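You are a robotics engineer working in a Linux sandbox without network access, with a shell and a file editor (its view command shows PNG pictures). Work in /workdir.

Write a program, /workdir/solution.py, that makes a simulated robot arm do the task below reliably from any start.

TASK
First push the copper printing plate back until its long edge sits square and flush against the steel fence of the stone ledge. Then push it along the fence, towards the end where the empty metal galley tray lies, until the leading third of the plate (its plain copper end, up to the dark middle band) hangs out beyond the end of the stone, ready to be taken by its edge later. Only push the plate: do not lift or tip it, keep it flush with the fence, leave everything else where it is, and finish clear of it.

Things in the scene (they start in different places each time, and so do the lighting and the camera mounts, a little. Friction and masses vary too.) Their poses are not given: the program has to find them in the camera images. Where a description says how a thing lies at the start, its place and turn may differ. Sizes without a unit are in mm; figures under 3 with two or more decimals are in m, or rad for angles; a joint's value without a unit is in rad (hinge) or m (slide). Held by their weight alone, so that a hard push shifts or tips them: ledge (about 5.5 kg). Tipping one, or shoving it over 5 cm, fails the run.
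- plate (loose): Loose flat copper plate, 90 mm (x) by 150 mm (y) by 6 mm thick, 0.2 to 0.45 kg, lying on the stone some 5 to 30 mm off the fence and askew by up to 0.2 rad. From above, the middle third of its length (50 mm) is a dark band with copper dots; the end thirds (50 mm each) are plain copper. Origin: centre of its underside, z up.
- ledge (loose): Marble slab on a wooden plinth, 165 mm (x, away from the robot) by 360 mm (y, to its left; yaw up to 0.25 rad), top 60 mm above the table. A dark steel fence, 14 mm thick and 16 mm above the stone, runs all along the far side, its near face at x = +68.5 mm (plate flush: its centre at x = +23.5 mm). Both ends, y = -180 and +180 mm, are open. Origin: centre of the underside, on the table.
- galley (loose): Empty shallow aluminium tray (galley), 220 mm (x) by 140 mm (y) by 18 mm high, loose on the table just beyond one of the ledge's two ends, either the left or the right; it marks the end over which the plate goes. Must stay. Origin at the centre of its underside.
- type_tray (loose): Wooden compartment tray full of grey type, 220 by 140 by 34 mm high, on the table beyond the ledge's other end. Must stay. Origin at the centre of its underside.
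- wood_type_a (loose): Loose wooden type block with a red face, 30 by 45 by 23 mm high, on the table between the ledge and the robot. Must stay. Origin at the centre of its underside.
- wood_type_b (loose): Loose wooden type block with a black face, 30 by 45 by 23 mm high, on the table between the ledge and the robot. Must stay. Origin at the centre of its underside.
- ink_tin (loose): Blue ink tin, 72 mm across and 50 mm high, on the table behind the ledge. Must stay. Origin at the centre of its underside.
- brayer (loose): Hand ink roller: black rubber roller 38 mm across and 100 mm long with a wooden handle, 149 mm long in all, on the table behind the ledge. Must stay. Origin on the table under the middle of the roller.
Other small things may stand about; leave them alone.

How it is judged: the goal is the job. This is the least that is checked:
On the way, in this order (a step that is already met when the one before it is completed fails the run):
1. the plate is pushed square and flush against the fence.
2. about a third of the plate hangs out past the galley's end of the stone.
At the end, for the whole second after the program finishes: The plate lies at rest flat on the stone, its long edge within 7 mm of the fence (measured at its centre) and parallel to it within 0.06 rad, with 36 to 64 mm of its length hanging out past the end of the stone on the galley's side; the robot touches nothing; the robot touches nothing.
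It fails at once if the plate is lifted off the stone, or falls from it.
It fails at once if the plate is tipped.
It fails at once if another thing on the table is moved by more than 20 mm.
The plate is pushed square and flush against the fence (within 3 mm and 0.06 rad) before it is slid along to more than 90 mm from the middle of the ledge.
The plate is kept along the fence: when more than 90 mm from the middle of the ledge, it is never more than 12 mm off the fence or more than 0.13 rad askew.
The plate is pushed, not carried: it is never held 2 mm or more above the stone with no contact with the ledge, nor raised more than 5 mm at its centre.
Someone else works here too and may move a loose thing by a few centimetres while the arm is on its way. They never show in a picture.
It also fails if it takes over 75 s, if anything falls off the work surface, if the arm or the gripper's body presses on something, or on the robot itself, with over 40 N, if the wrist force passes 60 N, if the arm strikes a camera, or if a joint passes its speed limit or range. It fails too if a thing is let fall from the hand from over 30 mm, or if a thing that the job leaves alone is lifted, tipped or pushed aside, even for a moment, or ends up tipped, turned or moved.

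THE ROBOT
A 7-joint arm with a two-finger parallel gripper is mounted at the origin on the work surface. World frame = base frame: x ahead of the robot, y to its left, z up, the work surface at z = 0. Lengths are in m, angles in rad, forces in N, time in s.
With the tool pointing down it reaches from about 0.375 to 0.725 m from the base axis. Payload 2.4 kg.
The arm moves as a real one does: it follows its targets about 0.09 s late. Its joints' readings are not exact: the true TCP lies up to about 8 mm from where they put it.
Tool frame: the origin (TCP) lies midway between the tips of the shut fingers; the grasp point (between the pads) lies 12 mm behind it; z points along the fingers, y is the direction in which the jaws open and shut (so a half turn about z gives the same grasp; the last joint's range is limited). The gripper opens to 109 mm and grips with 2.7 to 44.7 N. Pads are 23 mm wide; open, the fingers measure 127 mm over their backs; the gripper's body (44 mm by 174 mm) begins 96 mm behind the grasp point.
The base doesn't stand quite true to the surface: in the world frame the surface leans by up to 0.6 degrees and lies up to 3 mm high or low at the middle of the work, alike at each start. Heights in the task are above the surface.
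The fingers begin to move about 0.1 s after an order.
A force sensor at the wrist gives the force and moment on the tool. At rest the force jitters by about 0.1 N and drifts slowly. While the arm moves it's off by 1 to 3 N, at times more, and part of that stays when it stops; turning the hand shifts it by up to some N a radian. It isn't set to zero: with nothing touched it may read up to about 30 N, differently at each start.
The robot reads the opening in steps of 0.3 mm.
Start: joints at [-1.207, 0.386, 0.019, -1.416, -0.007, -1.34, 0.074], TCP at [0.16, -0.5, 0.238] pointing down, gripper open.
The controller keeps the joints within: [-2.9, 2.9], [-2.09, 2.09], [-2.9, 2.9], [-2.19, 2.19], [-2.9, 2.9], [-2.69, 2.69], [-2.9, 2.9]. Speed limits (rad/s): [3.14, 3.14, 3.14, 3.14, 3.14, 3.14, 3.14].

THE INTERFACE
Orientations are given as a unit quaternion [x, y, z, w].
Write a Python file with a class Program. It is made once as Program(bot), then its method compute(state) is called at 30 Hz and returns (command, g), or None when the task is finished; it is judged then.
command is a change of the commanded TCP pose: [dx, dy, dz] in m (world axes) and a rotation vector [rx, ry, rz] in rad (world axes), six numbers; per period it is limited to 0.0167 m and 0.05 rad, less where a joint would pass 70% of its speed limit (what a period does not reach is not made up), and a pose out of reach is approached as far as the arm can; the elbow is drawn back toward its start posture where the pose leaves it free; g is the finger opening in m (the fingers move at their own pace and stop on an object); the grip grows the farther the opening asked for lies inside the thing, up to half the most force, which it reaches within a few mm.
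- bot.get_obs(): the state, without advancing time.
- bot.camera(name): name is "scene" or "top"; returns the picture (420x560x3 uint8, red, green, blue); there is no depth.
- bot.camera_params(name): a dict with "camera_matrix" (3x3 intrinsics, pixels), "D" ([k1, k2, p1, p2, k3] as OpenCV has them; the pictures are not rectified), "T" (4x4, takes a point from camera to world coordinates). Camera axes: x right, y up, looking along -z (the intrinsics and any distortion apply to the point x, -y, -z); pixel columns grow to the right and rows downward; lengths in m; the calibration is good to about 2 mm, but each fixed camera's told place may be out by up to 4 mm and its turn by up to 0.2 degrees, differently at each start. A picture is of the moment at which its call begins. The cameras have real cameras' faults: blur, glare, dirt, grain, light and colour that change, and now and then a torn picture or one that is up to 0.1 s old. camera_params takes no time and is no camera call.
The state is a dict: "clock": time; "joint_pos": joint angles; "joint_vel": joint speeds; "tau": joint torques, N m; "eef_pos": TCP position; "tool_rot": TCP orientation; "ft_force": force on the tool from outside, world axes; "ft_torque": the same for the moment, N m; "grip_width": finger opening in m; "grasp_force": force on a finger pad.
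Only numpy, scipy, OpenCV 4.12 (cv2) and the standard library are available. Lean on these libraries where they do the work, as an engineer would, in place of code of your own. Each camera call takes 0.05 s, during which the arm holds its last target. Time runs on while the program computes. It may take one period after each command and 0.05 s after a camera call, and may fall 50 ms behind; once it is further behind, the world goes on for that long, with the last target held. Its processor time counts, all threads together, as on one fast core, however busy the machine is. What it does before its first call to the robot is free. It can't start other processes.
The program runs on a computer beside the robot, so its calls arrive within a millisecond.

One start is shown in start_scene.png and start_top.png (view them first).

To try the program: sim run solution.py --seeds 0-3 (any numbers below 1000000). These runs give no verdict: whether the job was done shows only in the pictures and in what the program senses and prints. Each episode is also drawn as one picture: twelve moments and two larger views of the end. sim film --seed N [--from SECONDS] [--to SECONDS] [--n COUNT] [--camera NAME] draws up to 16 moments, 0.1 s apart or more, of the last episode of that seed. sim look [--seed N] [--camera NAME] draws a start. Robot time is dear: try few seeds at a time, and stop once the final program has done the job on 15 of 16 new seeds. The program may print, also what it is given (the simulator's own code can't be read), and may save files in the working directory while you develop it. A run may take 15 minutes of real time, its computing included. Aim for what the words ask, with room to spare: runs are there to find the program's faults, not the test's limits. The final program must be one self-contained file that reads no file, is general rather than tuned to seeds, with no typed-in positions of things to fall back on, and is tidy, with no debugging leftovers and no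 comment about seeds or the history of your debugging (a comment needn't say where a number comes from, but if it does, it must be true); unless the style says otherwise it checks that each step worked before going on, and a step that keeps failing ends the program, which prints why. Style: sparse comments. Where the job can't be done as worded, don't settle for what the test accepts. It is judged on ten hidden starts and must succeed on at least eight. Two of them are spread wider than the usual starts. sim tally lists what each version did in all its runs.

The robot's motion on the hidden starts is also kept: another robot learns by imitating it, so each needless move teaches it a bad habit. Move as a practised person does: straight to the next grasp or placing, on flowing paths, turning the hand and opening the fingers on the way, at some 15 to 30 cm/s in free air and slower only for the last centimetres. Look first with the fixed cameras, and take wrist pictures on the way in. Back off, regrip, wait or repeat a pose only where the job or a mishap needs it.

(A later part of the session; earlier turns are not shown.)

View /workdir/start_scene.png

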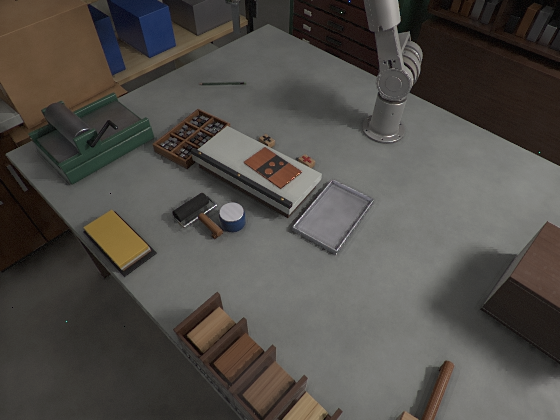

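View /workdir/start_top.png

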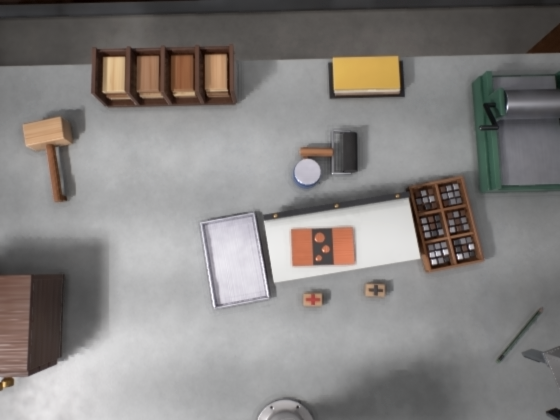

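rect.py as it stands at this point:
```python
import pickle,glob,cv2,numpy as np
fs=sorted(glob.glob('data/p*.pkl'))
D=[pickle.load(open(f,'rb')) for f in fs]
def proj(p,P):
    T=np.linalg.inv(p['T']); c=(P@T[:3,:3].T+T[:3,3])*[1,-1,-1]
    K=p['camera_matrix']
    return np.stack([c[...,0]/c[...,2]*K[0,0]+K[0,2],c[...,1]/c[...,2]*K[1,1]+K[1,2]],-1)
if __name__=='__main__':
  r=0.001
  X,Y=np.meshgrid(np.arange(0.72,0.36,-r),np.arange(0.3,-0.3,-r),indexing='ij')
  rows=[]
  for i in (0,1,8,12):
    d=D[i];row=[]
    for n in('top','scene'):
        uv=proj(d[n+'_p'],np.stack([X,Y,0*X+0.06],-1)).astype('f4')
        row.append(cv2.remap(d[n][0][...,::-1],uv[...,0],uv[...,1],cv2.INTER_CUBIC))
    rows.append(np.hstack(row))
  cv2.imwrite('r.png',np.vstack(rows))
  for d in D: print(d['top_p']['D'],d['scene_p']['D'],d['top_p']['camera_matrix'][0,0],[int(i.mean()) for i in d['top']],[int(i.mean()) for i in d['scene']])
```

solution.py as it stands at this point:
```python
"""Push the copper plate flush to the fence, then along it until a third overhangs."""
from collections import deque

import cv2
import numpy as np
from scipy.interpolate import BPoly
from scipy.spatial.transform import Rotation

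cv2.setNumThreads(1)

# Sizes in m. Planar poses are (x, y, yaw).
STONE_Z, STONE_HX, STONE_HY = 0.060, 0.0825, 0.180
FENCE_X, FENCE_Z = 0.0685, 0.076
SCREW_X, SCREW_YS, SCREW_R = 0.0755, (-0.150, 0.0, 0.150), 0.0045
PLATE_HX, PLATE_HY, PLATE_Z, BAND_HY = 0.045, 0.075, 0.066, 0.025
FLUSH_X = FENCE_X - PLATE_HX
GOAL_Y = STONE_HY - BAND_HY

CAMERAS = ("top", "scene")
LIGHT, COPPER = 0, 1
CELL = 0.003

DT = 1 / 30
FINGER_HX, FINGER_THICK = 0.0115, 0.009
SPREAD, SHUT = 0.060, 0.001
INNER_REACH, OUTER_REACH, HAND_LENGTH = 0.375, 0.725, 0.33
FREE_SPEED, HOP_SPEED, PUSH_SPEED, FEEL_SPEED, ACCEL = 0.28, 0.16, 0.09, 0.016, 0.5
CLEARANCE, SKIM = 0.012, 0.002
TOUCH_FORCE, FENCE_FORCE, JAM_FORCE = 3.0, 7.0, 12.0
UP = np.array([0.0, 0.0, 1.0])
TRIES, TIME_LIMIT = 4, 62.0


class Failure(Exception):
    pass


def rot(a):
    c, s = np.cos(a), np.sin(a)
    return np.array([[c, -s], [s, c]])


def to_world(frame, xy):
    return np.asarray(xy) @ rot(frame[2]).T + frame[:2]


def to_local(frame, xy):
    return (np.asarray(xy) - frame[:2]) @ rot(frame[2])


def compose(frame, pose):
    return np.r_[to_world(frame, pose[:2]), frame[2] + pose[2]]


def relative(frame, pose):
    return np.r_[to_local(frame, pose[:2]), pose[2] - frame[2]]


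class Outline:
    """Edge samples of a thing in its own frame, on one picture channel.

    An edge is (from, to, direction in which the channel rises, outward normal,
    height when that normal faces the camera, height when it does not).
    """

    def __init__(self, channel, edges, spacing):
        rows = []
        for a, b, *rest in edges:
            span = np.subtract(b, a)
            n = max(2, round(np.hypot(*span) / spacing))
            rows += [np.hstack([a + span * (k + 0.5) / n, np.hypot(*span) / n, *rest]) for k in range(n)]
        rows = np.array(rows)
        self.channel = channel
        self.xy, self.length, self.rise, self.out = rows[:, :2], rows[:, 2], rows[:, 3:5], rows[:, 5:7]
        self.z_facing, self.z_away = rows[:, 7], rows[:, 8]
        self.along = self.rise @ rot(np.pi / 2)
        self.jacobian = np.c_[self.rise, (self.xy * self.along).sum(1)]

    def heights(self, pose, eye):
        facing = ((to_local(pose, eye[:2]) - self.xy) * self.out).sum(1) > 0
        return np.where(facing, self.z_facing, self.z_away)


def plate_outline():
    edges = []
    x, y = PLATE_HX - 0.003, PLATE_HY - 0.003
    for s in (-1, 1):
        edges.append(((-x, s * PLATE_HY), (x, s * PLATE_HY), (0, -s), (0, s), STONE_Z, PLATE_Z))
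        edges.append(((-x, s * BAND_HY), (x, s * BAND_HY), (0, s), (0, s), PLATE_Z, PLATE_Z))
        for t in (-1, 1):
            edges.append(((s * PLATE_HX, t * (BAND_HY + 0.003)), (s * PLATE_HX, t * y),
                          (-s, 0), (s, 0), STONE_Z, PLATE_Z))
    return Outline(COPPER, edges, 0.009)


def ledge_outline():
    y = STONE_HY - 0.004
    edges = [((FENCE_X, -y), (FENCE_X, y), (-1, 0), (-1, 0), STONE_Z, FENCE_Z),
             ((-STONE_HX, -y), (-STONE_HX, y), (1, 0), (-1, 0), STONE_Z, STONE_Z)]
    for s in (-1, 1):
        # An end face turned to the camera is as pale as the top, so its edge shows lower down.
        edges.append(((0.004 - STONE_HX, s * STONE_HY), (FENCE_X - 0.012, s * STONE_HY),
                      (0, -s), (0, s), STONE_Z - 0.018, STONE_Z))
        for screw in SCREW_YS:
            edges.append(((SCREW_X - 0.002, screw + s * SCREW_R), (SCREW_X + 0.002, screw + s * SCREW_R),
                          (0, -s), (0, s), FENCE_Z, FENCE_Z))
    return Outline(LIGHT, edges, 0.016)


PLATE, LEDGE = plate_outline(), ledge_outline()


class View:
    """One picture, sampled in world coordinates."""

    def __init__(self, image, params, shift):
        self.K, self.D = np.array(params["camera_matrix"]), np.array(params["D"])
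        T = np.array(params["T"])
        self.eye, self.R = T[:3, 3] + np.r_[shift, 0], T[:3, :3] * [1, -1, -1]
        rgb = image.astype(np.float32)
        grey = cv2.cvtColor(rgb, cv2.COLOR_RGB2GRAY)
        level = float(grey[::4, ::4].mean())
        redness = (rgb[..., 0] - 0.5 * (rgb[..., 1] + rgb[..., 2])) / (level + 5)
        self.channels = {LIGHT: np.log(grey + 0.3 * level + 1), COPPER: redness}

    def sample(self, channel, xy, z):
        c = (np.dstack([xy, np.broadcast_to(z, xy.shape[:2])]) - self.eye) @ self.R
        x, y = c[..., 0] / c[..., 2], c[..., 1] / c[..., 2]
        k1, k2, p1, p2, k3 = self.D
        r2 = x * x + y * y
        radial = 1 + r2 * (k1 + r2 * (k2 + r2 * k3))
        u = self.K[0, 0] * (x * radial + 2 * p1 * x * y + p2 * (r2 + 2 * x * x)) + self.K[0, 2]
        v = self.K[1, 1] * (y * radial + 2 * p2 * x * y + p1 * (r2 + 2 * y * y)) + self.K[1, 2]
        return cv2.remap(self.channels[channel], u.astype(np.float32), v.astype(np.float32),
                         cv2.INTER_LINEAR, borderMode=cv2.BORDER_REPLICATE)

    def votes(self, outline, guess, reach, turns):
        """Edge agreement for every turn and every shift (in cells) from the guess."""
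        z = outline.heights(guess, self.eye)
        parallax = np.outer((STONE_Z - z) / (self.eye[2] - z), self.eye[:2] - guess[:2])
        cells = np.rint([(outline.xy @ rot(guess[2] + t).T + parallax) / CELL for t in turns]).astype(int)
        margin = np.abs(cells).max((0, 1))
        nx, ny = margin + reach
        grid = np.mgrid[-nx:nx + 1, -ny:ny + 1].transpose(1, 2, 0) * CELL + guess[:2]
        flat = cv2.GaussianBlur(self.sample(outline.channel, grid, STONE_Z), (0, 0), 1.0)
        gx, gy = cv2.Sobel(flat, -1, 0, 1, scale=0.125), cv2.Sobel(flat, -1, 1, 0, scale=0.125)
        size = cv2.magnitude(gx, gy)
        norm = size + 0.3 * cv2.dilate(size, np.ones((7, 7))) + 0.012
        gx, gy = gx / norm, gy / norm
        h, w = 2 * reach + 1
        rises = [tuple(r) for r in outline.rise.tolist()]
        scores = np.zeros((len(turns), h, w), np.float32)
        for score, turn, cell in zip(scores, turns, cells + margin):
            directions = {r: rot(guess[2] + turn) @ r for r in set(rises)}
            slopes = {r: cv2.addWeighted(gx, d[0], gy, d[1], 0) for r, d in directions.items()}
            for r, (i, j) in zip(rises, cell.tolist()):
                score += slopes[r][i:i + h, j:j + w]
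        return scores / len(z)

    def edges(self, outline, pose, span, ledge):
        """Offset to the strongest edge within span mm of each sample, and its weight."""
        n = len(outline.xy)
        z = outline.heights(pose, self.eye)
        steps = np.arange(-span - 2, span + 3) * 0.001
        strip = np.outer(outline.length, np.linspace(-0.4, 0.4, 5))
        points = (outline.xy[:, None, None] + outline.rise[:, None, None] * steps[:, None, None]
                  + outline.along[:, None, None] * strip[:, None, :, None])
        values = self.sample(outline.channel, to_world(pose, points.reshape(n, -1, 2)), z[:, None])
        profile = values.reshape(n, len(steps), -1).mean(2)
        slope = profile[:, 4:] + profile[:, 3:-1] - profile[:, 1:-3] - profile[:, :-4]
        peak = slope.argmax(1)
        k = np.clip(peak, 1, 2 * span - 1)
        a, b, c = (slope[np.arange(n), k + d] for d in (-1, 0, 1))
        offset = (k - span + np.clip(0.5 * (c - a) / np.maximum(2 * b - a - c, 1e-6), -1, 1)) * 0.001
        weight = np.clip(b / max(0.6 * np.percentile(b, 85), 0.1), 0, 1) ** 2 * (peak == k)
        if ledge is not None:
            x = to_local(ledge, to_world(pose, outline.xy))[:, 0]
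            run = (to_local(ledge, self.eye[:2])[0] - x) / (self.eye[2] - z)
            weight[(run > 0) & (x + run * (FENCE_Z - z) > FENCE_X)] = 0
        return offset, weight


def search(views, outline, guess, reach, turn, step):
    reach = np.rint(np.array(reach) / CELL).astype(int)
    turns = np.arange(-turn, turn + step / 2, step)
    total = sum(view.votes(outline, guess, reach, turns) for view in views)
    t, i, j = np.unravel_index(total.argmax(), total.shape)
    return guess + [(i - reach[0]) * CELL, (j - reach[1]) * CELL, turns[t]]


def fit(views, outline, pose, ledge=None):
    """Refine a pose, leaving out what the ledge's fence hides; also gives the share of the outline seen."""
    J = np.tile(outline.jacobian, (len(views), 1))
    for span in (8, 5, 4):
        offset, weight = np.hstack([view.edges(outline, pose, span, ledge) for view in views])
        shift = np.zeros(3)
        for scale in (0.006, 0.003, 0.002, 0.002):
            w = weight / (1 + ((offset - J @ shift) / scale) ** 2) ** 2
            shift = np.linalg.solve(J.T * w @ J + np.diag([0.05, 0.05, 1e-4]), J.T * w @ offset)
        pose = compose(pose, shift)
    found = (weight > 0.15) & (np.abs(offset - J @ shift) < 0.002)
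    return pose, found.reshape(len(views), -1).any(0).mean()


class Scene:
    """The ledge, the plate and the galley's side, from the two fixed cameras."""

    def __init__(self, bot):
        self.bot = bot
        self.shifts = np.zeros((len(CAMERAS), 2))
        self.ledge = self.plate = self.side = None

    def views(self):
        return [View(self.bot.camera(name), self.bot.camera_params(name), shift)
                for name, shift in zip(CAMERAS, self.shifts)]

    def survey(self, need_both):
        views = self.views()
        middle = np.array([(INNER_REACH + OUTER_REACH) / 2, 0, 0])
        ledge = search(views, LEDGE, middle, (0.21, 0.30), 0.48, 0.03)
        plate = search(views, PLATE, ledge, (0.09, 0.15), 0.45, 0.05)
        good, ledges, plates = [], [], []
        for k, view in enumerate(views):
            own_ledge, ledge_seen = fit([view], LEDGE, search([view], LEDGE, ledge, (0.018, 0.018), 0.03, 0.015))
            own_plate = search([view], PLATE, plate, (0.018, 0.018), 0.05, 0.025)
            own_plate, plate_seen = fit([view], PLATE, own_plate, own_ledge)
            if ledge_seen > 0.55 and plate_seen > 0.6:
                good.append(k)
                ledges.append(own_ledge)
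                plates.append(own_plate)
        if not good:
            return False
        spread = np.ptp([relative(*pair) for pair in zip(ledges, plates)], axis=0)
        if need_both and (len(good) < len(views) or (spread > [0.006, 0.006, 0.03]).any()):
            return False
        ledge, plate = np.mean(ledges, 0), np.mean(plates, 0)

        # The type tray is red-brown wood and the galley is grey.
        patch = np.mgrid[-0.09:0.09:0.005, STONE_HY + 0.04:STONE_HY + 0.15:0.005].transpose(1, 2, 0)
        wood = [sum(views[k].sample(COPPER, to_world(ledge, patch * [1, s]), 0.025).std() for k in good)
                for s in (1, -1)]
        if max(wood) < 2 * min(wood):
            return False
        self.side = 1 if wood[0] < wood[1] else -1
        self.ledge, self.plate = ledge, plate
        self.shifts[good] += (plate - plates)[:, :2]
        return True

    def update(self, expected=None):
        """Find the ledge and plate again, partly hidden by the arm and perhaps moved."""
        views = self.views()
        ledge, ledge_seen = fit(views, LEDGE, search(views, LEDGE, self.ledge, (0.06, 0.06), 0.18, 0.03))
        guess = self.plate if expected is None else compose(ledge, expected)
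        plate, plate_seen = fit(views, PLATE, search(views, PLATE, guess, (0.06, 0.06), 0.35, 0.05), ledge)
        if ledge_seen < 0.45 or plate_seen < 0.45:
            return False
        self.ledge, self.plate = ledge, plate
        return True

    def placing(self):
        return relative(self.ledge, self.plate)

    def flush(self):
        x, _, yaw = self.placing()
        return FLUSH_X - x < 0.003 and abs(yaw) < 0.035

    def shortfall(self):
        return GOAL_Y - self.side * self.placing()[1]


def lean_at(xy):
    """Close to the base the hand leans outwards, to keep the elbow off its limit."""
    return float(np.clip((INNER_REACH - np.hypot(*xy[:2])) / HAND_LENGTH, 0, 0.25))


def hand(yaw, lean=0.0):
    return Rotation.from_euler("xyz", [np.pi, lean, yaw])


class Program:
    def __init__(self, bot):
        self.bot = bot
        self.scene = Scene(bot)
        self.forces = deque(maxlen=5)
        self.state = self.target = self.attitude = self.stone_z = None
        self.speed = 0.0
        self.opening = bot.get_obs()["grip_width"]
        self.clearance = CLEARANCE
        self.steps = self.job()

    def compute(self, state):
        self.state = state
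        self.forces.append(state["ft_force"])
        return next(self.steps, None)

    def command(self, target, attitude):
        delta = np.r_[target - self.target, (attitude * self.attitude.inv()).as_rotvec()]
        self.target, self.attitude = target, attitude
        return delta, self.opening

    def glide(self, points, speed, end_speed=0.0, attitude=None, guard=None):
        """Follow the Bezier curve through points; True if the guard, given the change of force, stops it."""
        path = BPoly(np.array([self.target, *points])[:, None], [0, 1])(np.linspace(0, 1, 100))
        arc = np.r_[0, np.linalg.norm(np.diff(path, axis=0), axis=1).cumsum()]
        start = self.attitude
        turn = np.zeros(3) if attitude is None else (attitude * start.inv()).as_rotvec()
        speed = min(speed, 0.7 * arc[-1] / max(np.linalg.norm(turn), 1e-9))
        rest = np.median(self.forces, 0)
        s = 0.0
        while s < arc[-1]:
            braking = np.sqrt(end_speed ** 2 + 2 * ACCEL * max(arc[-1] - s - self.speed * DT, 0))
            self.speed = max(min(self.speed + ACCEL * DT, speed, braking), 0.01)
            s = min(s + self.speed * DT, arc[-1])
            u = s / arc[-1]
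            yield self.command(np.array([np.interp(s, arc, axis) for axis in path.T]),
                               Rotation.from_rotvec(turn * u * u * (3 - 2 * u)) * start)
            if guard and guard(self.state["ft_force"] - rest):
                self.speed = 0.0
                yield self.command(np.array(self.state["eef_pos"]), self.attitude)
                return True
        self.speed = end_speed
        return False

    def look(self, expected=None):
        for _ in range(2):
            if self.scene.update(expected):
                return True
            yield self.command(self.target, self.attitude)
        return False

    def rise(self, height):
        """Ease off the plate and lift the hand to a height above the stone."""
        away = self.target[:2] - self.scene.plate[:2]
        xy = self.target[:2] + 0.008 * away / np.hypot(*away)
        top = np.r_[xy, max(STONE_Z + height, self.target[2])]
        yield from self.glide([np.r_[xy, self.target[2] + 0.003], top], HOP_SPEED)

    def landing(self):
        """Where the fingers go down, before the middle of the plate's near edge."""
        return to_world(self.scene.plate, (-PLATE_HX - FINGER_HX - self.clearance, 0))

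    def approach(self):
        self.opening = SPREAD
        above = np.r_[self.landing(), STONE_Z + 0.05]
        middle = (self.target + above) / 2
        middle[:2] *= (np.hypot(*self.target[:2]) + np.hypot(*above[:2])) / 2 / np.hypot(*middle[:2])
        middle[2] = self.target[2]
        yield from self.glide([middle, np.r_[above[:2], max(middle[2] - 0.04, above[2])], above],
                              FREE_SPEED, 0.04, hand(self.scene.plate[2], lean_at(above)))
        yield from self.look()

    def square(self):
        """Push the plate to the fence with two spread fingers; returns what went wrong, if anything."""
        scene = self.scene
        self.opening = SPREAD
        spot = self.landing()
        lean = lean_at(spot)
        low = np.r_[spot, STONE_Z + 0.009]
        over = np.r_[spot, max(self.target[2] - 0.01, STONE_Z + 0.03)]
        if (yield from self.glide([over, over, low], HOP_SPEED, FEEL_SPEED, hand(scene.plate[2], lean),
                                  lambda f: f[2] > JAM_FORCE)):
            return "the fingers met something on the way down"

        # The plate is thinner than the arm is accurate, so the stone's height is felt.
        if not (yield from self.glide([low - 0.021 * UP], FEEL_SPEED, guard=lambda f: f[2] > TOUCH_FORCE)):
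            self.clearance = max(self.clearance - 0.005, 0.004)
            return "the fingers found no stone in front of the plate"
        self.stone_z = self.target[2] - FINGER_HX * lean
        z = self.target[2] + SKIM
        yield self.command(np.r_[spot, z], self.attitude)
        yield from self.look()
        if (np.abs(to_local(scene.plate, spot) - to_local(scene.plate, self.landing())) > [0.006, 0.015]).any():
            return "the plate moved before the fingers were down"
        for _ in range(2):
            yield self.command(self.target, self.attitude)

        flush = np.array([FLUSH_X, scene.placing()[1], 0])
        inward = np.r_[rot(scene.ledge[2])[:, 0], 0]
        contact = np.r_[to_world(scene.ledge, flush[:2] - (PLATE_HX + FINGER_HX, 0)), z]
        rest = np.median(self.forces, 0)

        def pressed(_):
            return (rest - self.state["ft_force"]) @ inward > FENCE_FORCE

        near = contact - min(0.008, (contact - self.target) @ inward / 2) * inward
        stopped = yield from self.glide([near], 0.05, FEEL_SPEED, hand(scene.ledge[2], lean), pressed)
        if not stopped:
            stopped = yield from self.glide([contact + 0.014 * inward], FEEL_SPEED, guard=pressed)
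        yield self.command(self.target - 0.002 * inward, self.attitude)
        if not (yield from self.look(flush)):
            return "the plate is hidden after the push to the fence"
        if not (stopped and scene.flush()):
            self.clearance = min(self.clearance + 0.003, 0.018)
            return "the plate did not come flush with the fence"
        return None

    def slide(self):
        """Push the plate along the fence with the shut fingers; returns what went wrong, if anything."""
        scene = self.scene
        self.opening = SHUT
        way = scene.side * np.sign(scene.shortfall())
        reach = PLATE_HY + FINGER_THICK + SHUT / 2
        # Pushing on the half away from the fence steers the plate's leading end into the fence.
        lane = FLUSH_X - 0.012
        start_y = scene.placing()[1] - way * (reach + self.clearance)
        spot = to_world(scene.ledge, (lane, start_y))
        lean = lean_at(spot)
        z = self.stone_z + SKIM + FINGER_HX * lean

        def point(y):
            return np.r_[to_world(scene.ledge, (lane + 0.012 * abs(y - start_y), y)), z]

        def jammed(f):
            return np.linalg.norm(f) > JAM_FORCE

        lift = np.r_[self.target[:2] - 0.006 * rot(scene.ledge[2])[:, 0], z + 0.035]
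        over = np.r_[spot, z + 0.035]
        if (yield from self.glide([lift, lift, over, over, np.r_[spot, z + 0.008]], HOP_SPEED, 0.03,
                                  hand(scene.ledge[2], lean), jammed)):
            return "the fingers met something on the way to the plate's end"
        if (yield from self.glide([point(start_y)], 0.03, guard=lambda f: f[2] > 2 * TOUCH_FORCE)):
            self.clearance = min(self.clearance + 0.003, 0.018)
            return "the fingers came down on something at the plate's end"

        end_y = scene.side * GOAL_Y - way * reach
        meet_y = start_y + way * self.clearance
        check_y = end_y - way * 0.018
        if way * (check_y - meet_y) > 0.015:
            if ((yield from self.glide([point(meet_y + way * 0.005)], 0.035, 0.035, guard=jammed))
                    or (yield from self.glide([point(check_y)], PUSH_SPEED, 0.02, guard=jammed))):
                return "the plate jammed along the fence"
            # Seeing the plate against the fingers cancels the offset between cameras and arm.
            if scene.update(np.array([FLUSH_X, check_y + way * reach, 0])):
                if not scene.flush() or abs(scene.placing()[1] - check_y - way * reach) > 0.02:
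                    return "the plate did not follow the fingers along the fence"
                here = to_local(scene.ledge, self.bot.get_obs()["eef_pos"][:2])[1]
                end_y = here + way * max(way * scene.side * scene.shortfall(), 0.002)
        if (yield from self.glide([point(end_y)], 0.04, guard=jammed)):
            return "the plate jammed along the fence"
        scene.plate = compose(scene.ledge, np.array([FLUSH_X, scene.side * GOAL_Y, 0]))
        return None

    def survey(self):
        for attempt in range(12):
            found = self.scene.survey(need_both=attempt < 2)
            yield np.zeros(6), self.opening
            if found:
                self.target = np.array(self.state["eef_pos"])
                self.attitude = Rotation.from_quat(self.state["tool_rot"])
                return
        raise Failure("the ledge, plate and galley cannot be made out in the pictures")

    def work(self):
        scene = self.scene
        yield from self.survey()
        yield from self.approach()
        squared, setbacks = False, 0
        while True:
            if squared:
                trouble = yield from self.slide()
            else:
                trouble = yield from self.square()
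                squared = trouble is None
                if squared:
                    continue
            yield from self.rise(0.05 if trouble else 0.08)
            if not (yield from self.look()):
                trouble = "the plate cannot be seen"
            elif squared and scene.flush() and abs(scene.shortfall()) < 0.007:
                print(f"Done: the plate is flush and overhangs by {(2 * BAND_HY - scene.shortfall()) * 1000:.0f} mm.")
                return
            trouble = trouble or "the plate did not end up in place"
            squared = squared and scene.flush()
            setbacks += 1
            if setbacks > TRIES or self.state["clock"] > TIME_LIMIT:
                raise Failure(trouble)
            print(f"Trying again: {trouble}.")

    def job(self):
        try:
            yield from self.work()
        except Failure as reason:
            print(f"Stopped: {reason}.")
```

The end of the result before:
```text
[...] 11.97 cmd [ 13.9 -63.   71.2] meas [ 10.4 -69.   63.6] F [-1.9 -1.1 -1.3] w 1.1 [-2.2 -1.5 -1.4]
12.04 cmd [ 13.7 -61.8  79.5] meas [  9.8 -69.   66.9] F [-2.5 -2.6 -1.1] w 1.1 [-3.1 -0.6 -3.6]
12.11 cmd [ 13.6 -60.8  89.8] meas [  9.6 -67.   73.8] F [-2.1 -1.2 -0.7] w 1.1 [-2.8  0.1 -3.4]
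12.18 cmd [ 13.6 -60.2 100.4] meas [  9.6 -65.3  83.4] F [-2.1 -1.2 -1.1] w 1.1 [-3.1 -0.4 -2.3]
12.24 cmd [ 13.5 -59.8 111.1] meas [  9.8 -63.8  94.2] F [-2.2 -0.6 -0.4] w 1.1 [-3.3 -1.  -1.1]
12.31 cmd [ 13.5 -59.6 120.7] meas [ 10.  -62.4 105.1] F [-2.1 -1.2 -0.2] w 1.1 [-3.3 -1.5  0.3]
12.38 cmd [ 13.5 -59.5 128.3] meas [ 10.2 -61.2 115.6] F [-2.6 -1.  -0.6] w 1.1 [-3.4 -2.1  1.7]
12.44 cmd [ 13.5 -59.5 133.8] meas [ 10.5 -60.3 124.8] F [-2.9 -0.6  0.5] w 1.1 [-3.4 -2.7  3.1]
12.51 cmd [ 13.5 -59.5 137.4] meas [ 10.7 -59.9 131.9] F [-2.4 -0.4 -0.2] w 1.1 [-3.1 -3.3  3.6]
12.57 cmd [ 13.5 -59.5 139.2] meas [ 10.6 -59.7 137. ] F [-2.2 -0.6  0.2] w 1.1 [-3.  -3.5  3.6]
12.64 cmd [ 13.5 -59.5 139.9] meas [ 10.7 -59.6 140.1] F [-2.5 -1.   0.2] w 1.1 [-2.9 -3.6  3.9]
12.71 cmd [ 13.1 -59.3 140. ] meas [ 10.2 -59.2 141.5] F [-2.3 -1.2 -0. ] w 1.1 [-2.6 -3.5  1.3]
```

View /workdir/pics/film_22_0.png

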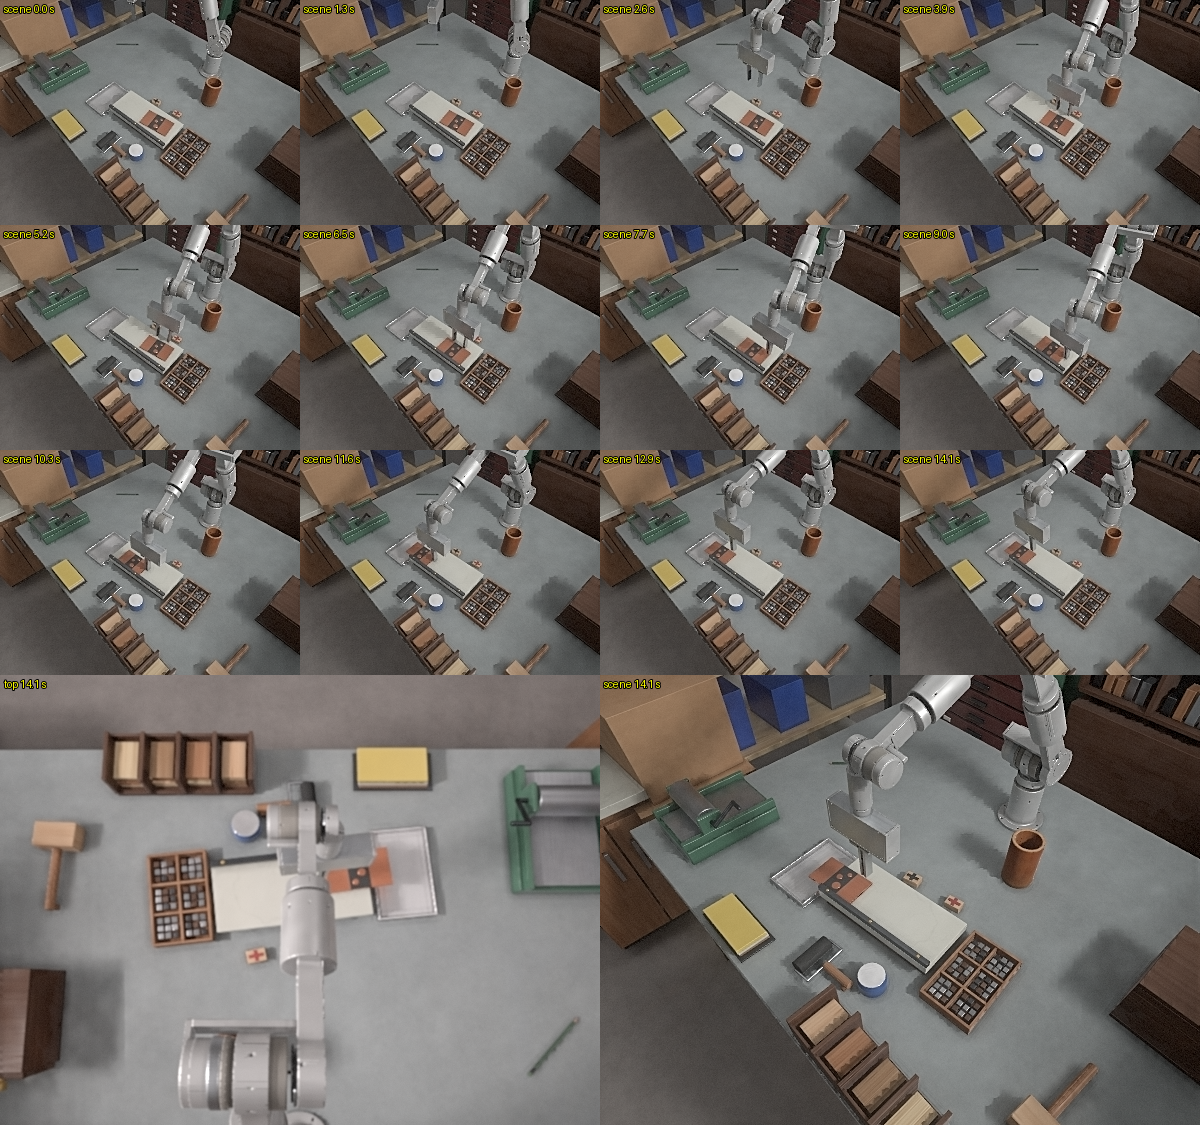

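```bash
cd /workdir; cat > ov.py <<'E'
import pickle,sys,numpy as np,cv2
from solution import *
from rect import proj
rows=[]
for a in sys.argv[1:]:
  f,ks=a.split(':')
  LOG,PICS=pickle.load(open(f,'rb'))
  idx=[i for i,p in enumerate(PICS) if len(p)>3]
  for k in map(int,ks.split(',')):
    i=idx[k];L,P,sh=PICS[i][3:6];row=[]
    c=relative(L,P)[1]
    for j,(n,im,par) in enumerate((PICS[i-1][:3],PICS[i][:3])):
        r=0.0005
        X,Y=np.meshgrid(np.arange(0.1,-0.09,-r),np.arange(c+0.15,c-0.15,-r)[:600],indexing='ij')
        uv=proj(par,np.dstack([to_world(L,np.dstack([X,Y]))-sh[j],0*X+0.066])).astype('f4')
        o=cv2.remap(im[...,::-1].copy(),uv[...,0],uv[...,1],cv2.INTER_CUBIC)
        o=np.clip(o*(130/o.mean()),0,255).astype('u1')
        v=View(im,par,sh[j])
        for O,p,l in((PLATE,P,L),(LEDGE,L,None)):
            off,w=v.edges(O,p,4,l)[:2];z=O.heights(p,v.eye)
            q=to_world(p,O.xy);q=v.eye[:2]+(q-v.eye[:2])*((v.eye[2]-0.066)/(v.eye[2]-z))[:,None];q=to_local(L,q)
            for (x,y),ww,oo in zip(q,w,off): cv2.circle(o,(int((c+0.15-y)/r),int((0.1-x)/r)),2,(0,255,0) if ww>.15 and abs(oo)<.002 else (0,0,255) if ww>.15 else (255,0,0),-1)
        row.append(o)
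    rows.append(np.hstack(row))
cv2.imwrite('r.png',np.vstack(rows))
E
python3 ov.py ex/r574_15.pkl:3,4 ex/r549_82.pkl:4 ex/r471_76.pkl:4
```

View /workdir/r.png

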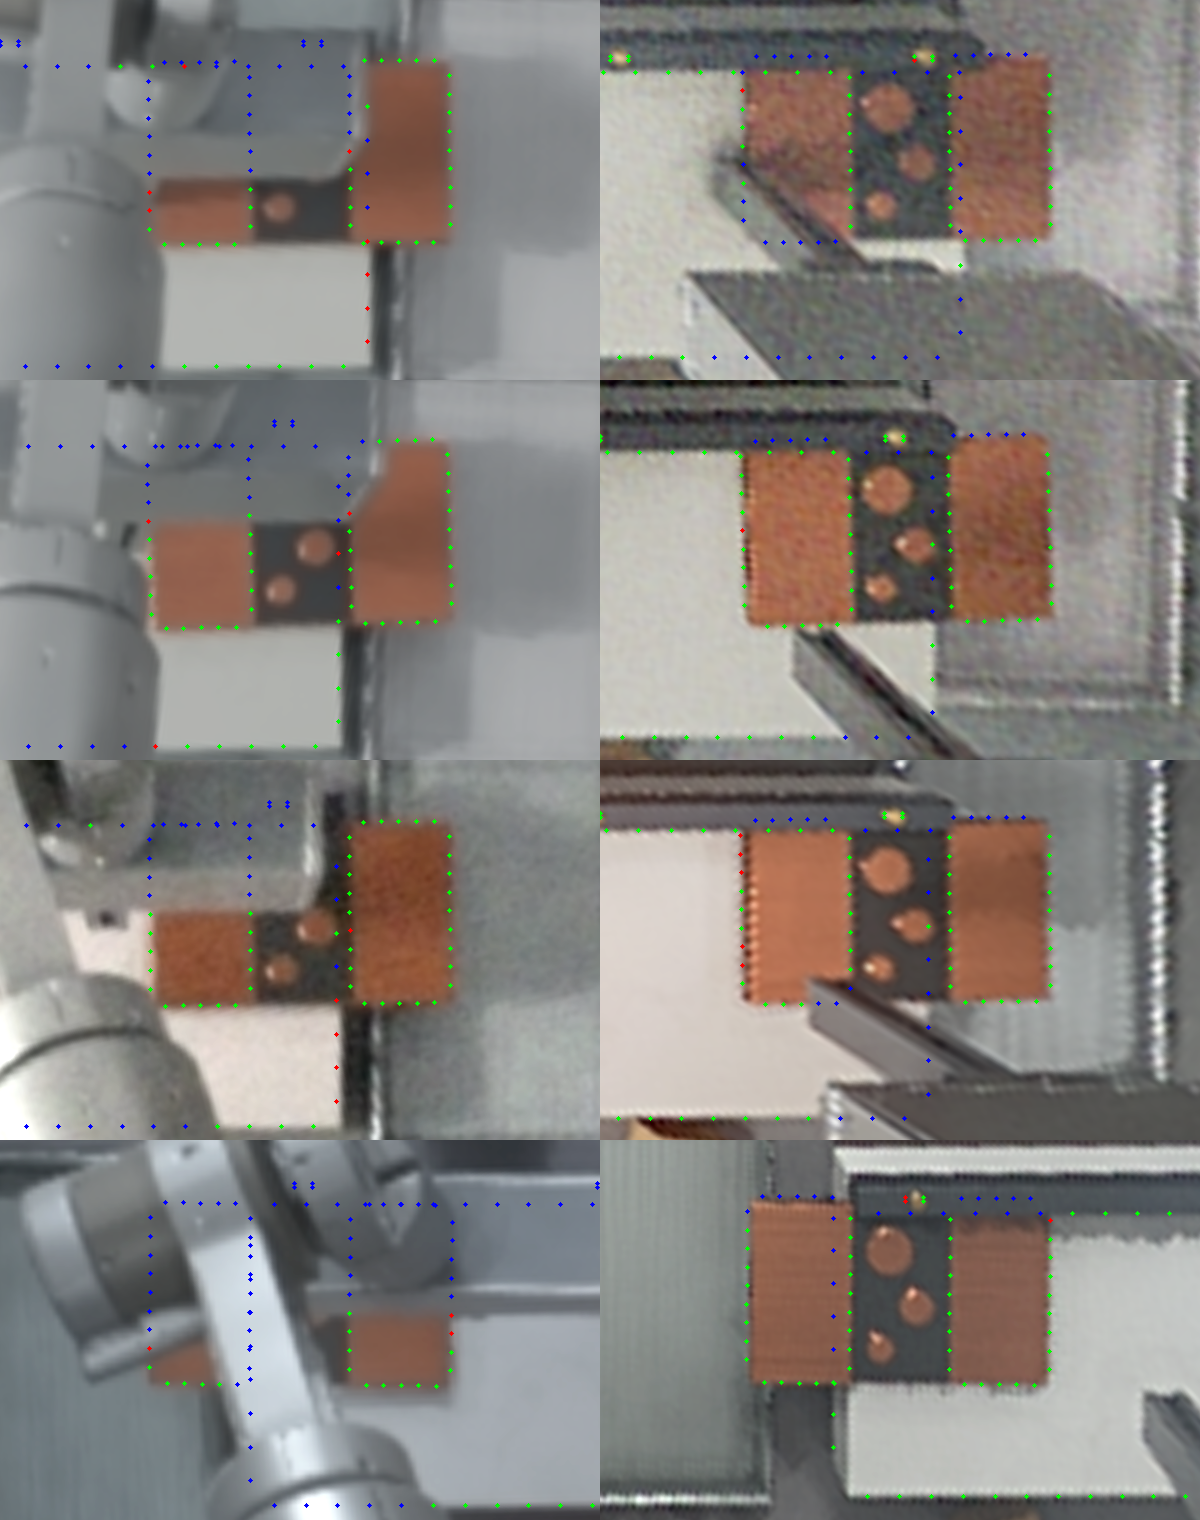

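```bash
cd /workdir; python3 - <<'E'
s=open('solution.py').read()
i=s.index('    def rise(self');j=s.index('    def survey(self):\n        for attempt')
k=s.index('    def work(self)');l=s.index('    def job(self)')
mid='''    def withdraw(self, height):
        """Ease back from the last push and lift the hand to a height above the stone."""
        back = self.target - 0.014 * self.heading + 0.002 * UP
        top = np.r_[(self.target - 0.02 * self.heading)[:2], max(STONE_Z + height, back[2])]
        yield from self.glide([back, back, top], HOP_SPEED)

    def landing(self):
        """Where the spread fingers go down: before the plate's near edge, but still over the stone."""
        x, _, yaw = self.scene.placing()
        room = STONE_HX + x - PLATE_HX + abs(yaw) * SPREAD / 2
        gap = np.clip(room / 2, 0.008, CLEARANCE) + self.extra_gap
        return to_world(self.scene.plate, (-PLATE_HX - FINGER_HX - gap, 0))

    def approach(self):
        self.opening = SPREAD
        above = np.r_[self.landing(), STONE_Z + HOVER]
        middle = (self.target + above) / 2
        middle[:2] *= (np.hypot(*self.target[:2]) + np.hypot(*above[:2])) / 2 / np.hypot(*middle[:2])
        middle[2] = self.target[2]
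        yield from self.glide([middle, np.r_[above[:2], middle[2] - 0.03], above],
                              FREE_SPEED, 0.05, hand(self.scene.plate[2], lean_at(above)))
        yield from self.look()

    def feel_for_stone(self):
        """Sink until the fingertips touch; on the way, tie the target to the arm's readings."""
        rest = np.median(self.forces, 0)
        offsets = deque(maxlen=8)
        self.speed = 0.0
        while self.target[2] > STONE_Z - 0.013:
            yield self.command(self.target - FEEL_SPEED * DT * UP, self.attitude)
            offsets.append(self.state["eef_pos"] - self.target - FEEL_SPEED * LAG * UP)
            if self.state["ft_force"][2] - rest[2] > TOUCH_FORCE:
                self.target = self.target + np.median(offsets, 0)
                return True
        return False

    def square(self):
        """Push the plate to the fence with two spread fingers; returns what went wrong, if anything."""
        scene = self.scene
        # A finger on an overhanging part could tip the plate.
        self.opening = float(np.clip(2 * (STONE_HY - 0.02 - abs(scene.placing()[1])), SHUT, SPREAD))
        self.heading = np.r_[rot(scene.ledge[2])[:, 0], 0]
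        spot = self.landing()
        lean = lean_at(spot)
        over = np.r_[spot, max(self.target[2] - 0.005, STONE_Z + 0.02)]
        if (yield from self.glide([over, over, np.r_[spot, STONE_Z + 0.007]], HOP_SPEED, FEEL_SPEED,
                                  hand(scene.plate[2], lean), jammed)):
            return "the fingers met something on the way down"

        # The plate is thinner than the arm is accurate, so the stone's height is felt.
        if not (yield from self.feel_for_stone()):
            self.extra_gap -= 0.004
            return "the fingers found no stone in front of the plate"
        touch_z = self.state["eef_pos"][2]
        self.stone_z, z = touch_z - FINGER_HX * lean, touch_z + SKIM
        yield self.command(np.r_[self.target[:2], z], self.attitude)
        yield from self.look()
        if (np.abs((self.landing() - spot) @ rot(scene.plate[2])) > [0.006, 0.015]).any():
            return "the plate moved before the fingers were down"
        yield self.command(self.target, self.attitude)
        rest = np.array(self.state["ft_force"])

        def pressed(_):
            return (rest - self.state["ft_force"]) @ self.heading > FENCE_FORCE

        # A plate far along the stone must not creep farther before it is flush.
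        y = scene.placing()[1]
        y -= np.sign(y) * np.clip(abs(y) - 0.076, 0, 0.007)
        contact = np.r_[to_world(scene.ledge, (FLUSH_X - PLATE_HX - FINGER_HX, y)), z]
        near = contact - min(0.010, (contact - self.target) @ self.heading / 2) * self.heading
        stopped = ((yield from self.glide([near], SQUARE_SPEED, FEEL_SPEED, hand(scene.ledge[2], lean), pressed))
                   or (yield from self.glide([contact + 0.014 * self.heading], FEEL_SPEED, guard=pressed)))
        yield self.command(self.target - 0.003 * self.heading, self.attitude)
        if not (yield from self.look(np.array([FLUSH_X, y, 0]))):
            return "the plate is hidden after the push to the fence"
        if not (stopped and scene.flush()):
            # Either the fingers caught on the stone's rim, or they rode over the plate.
            self.extra_gap += -0.003 if stopped else 0.005
            return "the plate did not come flush with the fence"
        return None

    def slide(self):
        """Push the plate along the fence with the shut fingers; returns what went wrong, if anything."""
        scene = self.scene
        self.opening = SHUT
        way = scene.side * np.sign(scene.shortfall())
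        reach = PLATE_HY + FINGER_THICK + SHUT / 2
        # Pushing on the half away from the fence steers the plate's leading end into the fence.
        lane = FLUSH_X - 0.012
        meet_y = scene.placing()[1] - way * reach
        start_y = meet_y - way * (CLEARANCE + max(self.extra_gap, 0))
        spot = to_world(scene.ledge, (lane, start_y))
        lean = lean_at(spot)
        z = self.stone_z + FINGER_HX * lean + (SKIM if way == scene.side else -0.006)

        def point(y):
            return np.r_[to_world(scene.ledge, (lane + 0.012 * abs(y - start_y), y)), z]

        lift = np.r_[(self.target - 0.006 * self.heading)[:2], max(self.stone_z + 0.035, self.target[2])]
        over = np.r_[spot, lift[2]]
        self.heading = way * np.r_[rot(scene.ledge[2])[:, 1], 0]
        if (yield from self.glide([lift, lift, over, over, np.r_[spot, self.stone_z + 0.009]], HOP_SPEED, 0.03,
                                  hand(scene.ledge[2], lean), jammed)):
            return "the fingers met something on the way to the plate's end"
        if (yield from self.glide([point(start_y)], 0.03, guard=lambda f: f[2] > 2 * TOUCH_FORCE)):
            self.extra_gap += 0.005
            return "the fingers came down on something at the plate's end"
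        if scene.update() and (not scene.flush() or abs(scene.placing()[1] - way * reach - meet_y) > 0.008):
            return "the plate moved before the fingers were at its end"

        end_y = scene.side * GOAL_Y - way * reach
        check_y = end_y - way * 0.018
        if way * (check_y - meet_y) > 0.015:
            if ((yield from self.glide([point(meet_y + way * 0.005)], 0.045, 0.045, guard=jammed))
                    or (yield from self.glide([point(check_y)], SLIDE_SPEED, 0.03, guard=jammed))):
                return "the plate jammed along the fence"
            # Seeing the plate against the fingers cancels the offset between cameras and arm.
            if scene.update(np.array([FLUSH_X, check_y + way * reach, 0])):
                if not scene.flush() or abs(scene.placing()[1] - check_y - way * reach) > 0.02:
                    return "the plate did not follow the fingers along the fence"
                here = to_local(scene.ledge, self.bot.get_obs()["eef_pos"][:2])[1]
                end_y = here + way * max(way * scene.side * scene.shortfall(), 0.002)
        if (yield from self.glide([point(end_y)], 0.04, guard=jammed)):
            return "the plate jammed along the fence"
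        scene.plate = compose(scene.ledge, np.array([FLUSH_X, scene.side * GOAL_Y, 0]))
        return None

'''
work='''    def work(self):
        scene = self.scene
        yield from self.survey()
        yield from self.approach()
        squared = False
        for _ in range(TRIES):
            trouble = None
            if not squared:
                trouble = yield from self.square()
                squared = trouble is None
            if squared and abs(scene.shortfall()) > GOAL_TOLERANCE:
                trouble = yield from self.slide()
            yield from self.withdraw(0.04 if trouble else 0.08)
            if not (yield from self.look()):
                trouble = "the plate cannot be seen"
            elif squared and scene.flush() and abs(scene.shortfall()) <= GOAL_TOLERANCE:
                overhang = scene.side * scene.placing()[1] + PLATE_HY - STONE_HY
                print(f"Done: the plate is flush and overhangs by {overhang * 1000:.0f} mm.")
                return
            trouble = trouble or "the plate did not end up in place"
            print(f"Setback: {trouble}.")
            squared = squared and scene.flush()
            if self.state["clock"] > TIME_LIMIT:
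                break
        raise Failure(trouble)

'''
s=s[:i]+mid+s[j:k]+work+s[l:]
s=s.replace("GOAL_Y = STONE_HY - BAND_HY","GOAL_Y, GOAL_TOLERANCE = STONE_HY - BAND_HY, 0.008")
s=s.replace("DT = 1 / 30","DT, LAG = 1 / 30, 0.09").replace("SPREAD, SHUT = 0.060","SPREAD, SHUT = 0.080")
s=s.replace("FREE_SPEED, HOP_SPEED, PUSH_SPEED, FEEL_SPEED, ACCEL = 0.28, 0.16, 0.09, 0.016, 0.5","FREE_SPEED, HOP_SPEED, ACCEL = 0.28, 0.17, 0.5\nSQUARE_SPEED, SLIDE_SPEED, FEEL_SPEED = 0.06, 0.11, 0.018")
s=s.replace("CLEARANCE, SKIM = 0.012, 0.002","HOVER, CLEARANCE, SKIM = 0.028, 0.012, 0.0022").replace("TRIES, TIME_LIMIT = 4, 62.0","TRIES, TIME_LIMIT = 5, 58.0")
s=s.replace("        self.clearance = CLEARANCE\n","        self.extra_gap = 0.0\n").replace("self.attitude = self.stone_z = None","self.attitude = self.heading = self.stone_z = None")
s=s.replace("class Program:","def jammed(force):\n    return np.linalg.norm(force) > JAM_FORCE\n\n\nclass Program:")
open('solution.py','w').write(s)
E
cat solution.py hooks.py > dev.py; sim run dev.py --seeds 0,12-17 2>&1 | tail -80
```

```text
seed 12: ran (12.02 s, 0.08 s of it while the program computed)
  peaks (forces smoothed over 0.04 s; joint_speed as a share of its limit): {'wrist_N': 10.56, 'joint_speed': 0.16}
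  printed:
    survey 0.22 -1 [ 512.4  -77.2 -194.6] [ 1.8 31.4 18.5] [ 162.4 -498.8  236. ]
    look 2.88-2.98 True seen [98.6 91.1] dL [ 0.5 -0.2 -1.1] dP [-0.5  0.  -0.2] place [ 0.8 31.4 19.4] tcp [-70.   30.   91.9]
    look 4.05-4.15 True seen [95.8 98.2] dL [-0.1  0.   0.4] dP [ 0.   0.  -1.3] place [ 0.9 31.4 17.6] tcp [-70.3  28.2  59.1]
    look 5.45-5.55 True seen [84.7 92.9] dL [-0.4  0.  -0.7] dP [ 22.8  -3.6 -16.5] place [24.4 32.3  1.8] tcp [-36.3  31.5  60.6]
    look 7.02-7.12 True seen [76.4 85.7] dL [-0.1 -0.2  0.9] dP [ 0.1 -0.  -6.1] place [24.5 32.5 -5.1] tcp [ 12.  126.8  61.6]
    look 9.18-9.28 True seen [79.2 64.3] dL [ 0.3  0.7 -0.3] dP [ -34.4 -173.1    0.3] place [  24.1 -144.7   -4.4] tcp [ 12.5 -56.   62.5]
    look 10.62-10.72 True seen [81.9 85.7] dL [ 0.2 -0.   2.1] dP [ 0.  -0.2  3.6] place [  23.  -155.3    1.5] tcp [ 13.4 -46.2 139.7]
    Done: the plate is flush and overhangs by 50 mm.
    stone_z 59.0 /workdir/ex/r512_-77.pkl
seed 13: ran (11.92 s, 0.12 s of it while the program computed)
  peaks (forces smoothed over 0.04 s; joint_speed as a share of its limit): {'wrist_N': 11.39, 'joint_speed': 0.18}
  printed:
    survey 0.25 -1 [438.2 -38.4 122.4] [ -3.5  12.8 -21.8] [ 162.4 -498.8  235.9]
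    look 2.78-2.88 True seen [100.   85.7] dL [ 0.7  0.2 -1.8] dP [-0.2 -0.1  3.6] place [ -4.4  12.6 -16.4] tcp [-75.3  14.5  91.8]
    look 3.95-4.05 True seen [94.4 96.4] dL [-0.   0.   0.2] dP [ 0.6  0.2 -0.8] place [ -3.8  12.7 -17.4] tcp [-77.1  12.9  59.5]
    look 5.52-5.62 True seen [93.1 91.1] dL [-0.3 -0.1  0.5] dP [26.7  4.3 14.2] place [23.5 13.8 -3.7] tcp [-35.   12.7  61. ]
    look 7.08-7.18 True seen [87.5 91.1] dL [-0.1 -0.4  1.1] dP [-0.   0.1  2.3] place [23.7 14.3 -2.5] tcp [ 11.9 109.2  61.3]
    look 9.08-9.18 True seen [84.7 76.8] dL [ 0.2  1.  -2.9] dP [  18.9 -156.9    8.8] place [  23.5 -144.6    9.2] tcp [ 13.  -55.4  61.2]
    look 10.52-10.62 True seen [86.1 89.3] dL [ 0.  -0.1  0.3] dP [-0.1 -0.7 20.9] place [  23.3 -155.6   20.5] tcp [ 13.5 -45.1 139.8]
    Done: the plate is flush and overhangs by 51 mm.
    stone_z 58.7 /workdir/ex/r438_-38.pkl
seed 14: ran (12.21 s, 0.07 s of it while the program computed)
  peaks (forces smoothed over 0.04 s; joint_speed as a share of its limit): {'wrist_N': 14.63, 'joint_speed': 0.17}
  printed:
    survey 0.21 1 [473.7 -65.  110.4] [-14.3 -18.2 -81.8] [ 162.4 -498.8  235.9]
    look 2.61-2.71 True seen [98.6 94.6] dL [ 0.1  0.  -0.4] dP [-0.6 -0.1  1.9] place [-15.  -18.3 -79.5] tcp [-85.2 -11.9  92. ]
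    look 3.81-3.91 True seen [97.2 96.4] dL [-0.1 -0.1  0.1] dP [ 0.1  0.1 -1.9] place [-14.8 -18.1 -81.5] tcp [-86.3 -13.7  59.1]
    look 5.64-5.74 True seen [88.9 96.4] dL [-0.1  0.1  0.2] dP [38.3  5.6 85.1] place [ 23.9 -16.9   3.4] tcp [-33.6 -18.6  60.6]
    look 7.21-7.31 True seen [87.5 87.5] dL [-0.1 -0.  -0.4] dP [ 0.4  0.  -2.3] place [ 24.4 -16.9   1.5] tcp [  10.4 -115.2   61.4]
    look 9.24-9.34 True seen [80.6 82.1] dL [ 0.3 -0.  -0.1] dP [-17.  154.3  -0.4] place [ 24.1 138.4   1.2] tcp [14.2 54.8 61.3]
    look 10.81-10.91 True seen [87.5 89.3] dL [-0.  -0.2 -0.1] dP [0.4 0.3 1.1] place [ 23.9 155.4   1.2] tcp [ 13.4  50.7 139.9]
    Done: the plate is flush and overhangs by 50 mm.
    stone_z 58.8 /workdir/ex/r473_-64.pkl
seed 15: ran (11.94 s, 0.14 s of it while the program computed)
  peaks (forces smoothed over 0.04 s; joint_speed as a share of its limit): {'wrist_N': 9.42, 'joint_speed': 0.16}
  printed:
    survey 0.23 1 [535.8 -65.8 -77.4] [ -2.2  41.8 139.4] [ 162.4 -498.8  235.9]
    look 2.96-3.06 True seen [98.6 82.1] dL [ 0.7 -0.1 -2.3] dP [-0.9 -0.  -0.2] place [ -3.9  41.8 141.5] tcp [-73.8  32.   91.7]
    look 4.12-4.22 True seen [95.8 82.1] dL [-0.  0.  0.] dP [ 0.1 -0.1 -1.8] place [ -3.8  41.8 139.7] tcp [-74.6  30.9  59.1]
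    look 5.69-5.79 True seen [87.5 85.7] dL [-0.2 -0.  -0.6] dP [  27.6   -2.8 -140.9] place [24.1 41.2 -0.6] tcp [-35.   41.   60.5]
    look 7.26-7.36 True seen [86.1 82.1] dL [0.  0.1 1.5] dP [-0.  -0.2  8.3] place [24.1 40.9  6.2] tcp [ 11.1 -56.9  61.5]
    look 8.76-8.86 True seen [73.6 83.9] dL [-0.1 -0.4 -2.5] dP [ 6.9 90.9 -0.3] place [ 23.6 132.5   8.3] tcp [12.9 54.7 62.2]
    look 10.49-10.59 True seen [83.3 91.1] dL [ 0.1  0.  -0.8] dP [0.4 4.7 5.7] place [ 23.2 159.8   6.5] tcp [ 12.8  55.4 139.7]
    Done: the plate is flush and overhangs by 55 mm.
    stone_z 59.0 /workdir/ex/r535_-65.pkl
seed 16: ran (12.08 s, 0.08 s of it while the program computed)
  peaks (forces smoothed over 0.04 s; joint_speed as a share of its limit): {'wrist_N': 9.99, 'joint_speed': 0.18}
  printed:
    survey 0.22 1 [510.8  74.7 221.7] [-16.6  85.9 -62.1] [ 162.4 -498.8  235.9]
    look 3.38-3.48 True seen [ 95.8 100. ] dL [ 0.4 -0.7 -1.2] dP [-0.4 -0.  -0.4] place [-17.4  86.6 -61.2] tcp [-88.4  91.1  92. ]
    look 4.58-4.68 True seen [ 94.4 100. ] dL [ 0.  -0.   0.2] dP [ 0.2  0.  -1.3] place [-17.2  86.7 -62.7] tcp [-88.7  91.4  59. ]
    look 6.28-6.38 True seen [80.6 94.6] dL [-0.4 -0.5  3.7] dP [41.9  1.  58.6] place [24.7 78.7 -7.9] tcp [-35.4  76.4  60.6]
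    look 7.85-7.95 True seen [86.1 82.1] dL [ 0.2  0.6 -5.7] dP [ 0.3 -0.3 12.9] place [24.2 78.  10.7] tcp [ 11.4 -22.   61.2]
    look 9.02-9.12 True seen [79.2 73.2] dL [-0.5  0.3  2.6] dP [-12.3  54.5  -6.2] place [ 24.8 133.5   2. ] tcp [12.7 52.7 60.3]
    look 10.68-10.78 True seen [77.8 78.6] dL [ 0.6 -0.4 -2.6] dP [ 1.8 -2.1 -0.1] place [ 23.9 153.1   2.5] tcp [ 12.3  51.7 139.9]
    Done: the plate is flush and overhangs by 48 mm.
    stone_z 58.4 /workdir/ex/r510_74.pkl
seed 17: ran (12.52 s, 0.06 s of it while the program computed)
  peaks (forces smoothed over 0.04 s; joint_speed as a share of its limit): {'wrist_N': 10.71, 'joint_speed': 0.17}
  printed:
    survey 0.19 1 [ 455.3  -20.4 -204.3] [-13.  -62.8 -41.7] [ 162.4 -498.8  235.9]
    look 2.62-2.73 True seen [97.2 82.1] dL [ 0.1 -0.1  0.4] dP [-0.8  0.2  2.1] place [-14.  -62.7 -40.1] tcp [-84.1 -60.2  91.8]
    look 3.79-3.89 True seen [93.1 82.1] dL [ 0.   0.  -0.1] dP [0.  0.  0.9] place [-13.9 -62.7 -39. ] tcp [-86.7 -62.1  59.3]
    look 5.53-5.62 True seen [91.7 96.4] dL [-0.3  0.1 -1.4] dP [36.2 -6.8 47.7] place [ 23.2 -62.1  10.1] tcp [-35.1 -62.6  60.9]
    look 7.09-7.19 True seen [94.4 91.1] dL [-0.   0.2 -1.2] dP [ 0.6 -0.1 -4.8] place [ 23.9 -62.3   6.5] tcp [  11.3 -159.7   61.3]
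    look 9.53-9.62 True seen [86.1 91.1] dL [ 0.3 -0.6  3.3] dP [ 40.8 196.2   0. ] place [ 23.7 138.6   3.2] tcp [14.1 55.8 61.1]
    look 11.12-11.22 True seen [90.3 85.7] dL [-0.2  0.2 -0.1] dP [ 0.3 -0.   3.7] place [ 24.  154.9   3.8] tcp [ 14.2  51.5 139.7]
    Done: the plate is flush and overhangs by 50 mm.
    stone_z 58.8 /workdir/ex/r455_-20.pkl
seed 0 drawn, picture: /workdir/pics/film_29_0.png
seed 12 drawn, picture: /workdir/pics/film_29_12.png
seed 13 drawn, picture: /workdir/pics/film_29_13.png
seed 14 drawn, picture: /workdir/pics/film_29_14.png
seed 15 drawn, picture: /workdir/pics/film_29_15.png
seed 16 drawn, picture: /workdir/pics/film_29_16.png
seed 17 drawn, picture: /workdir/pics/film_29_17.png
7 run
```

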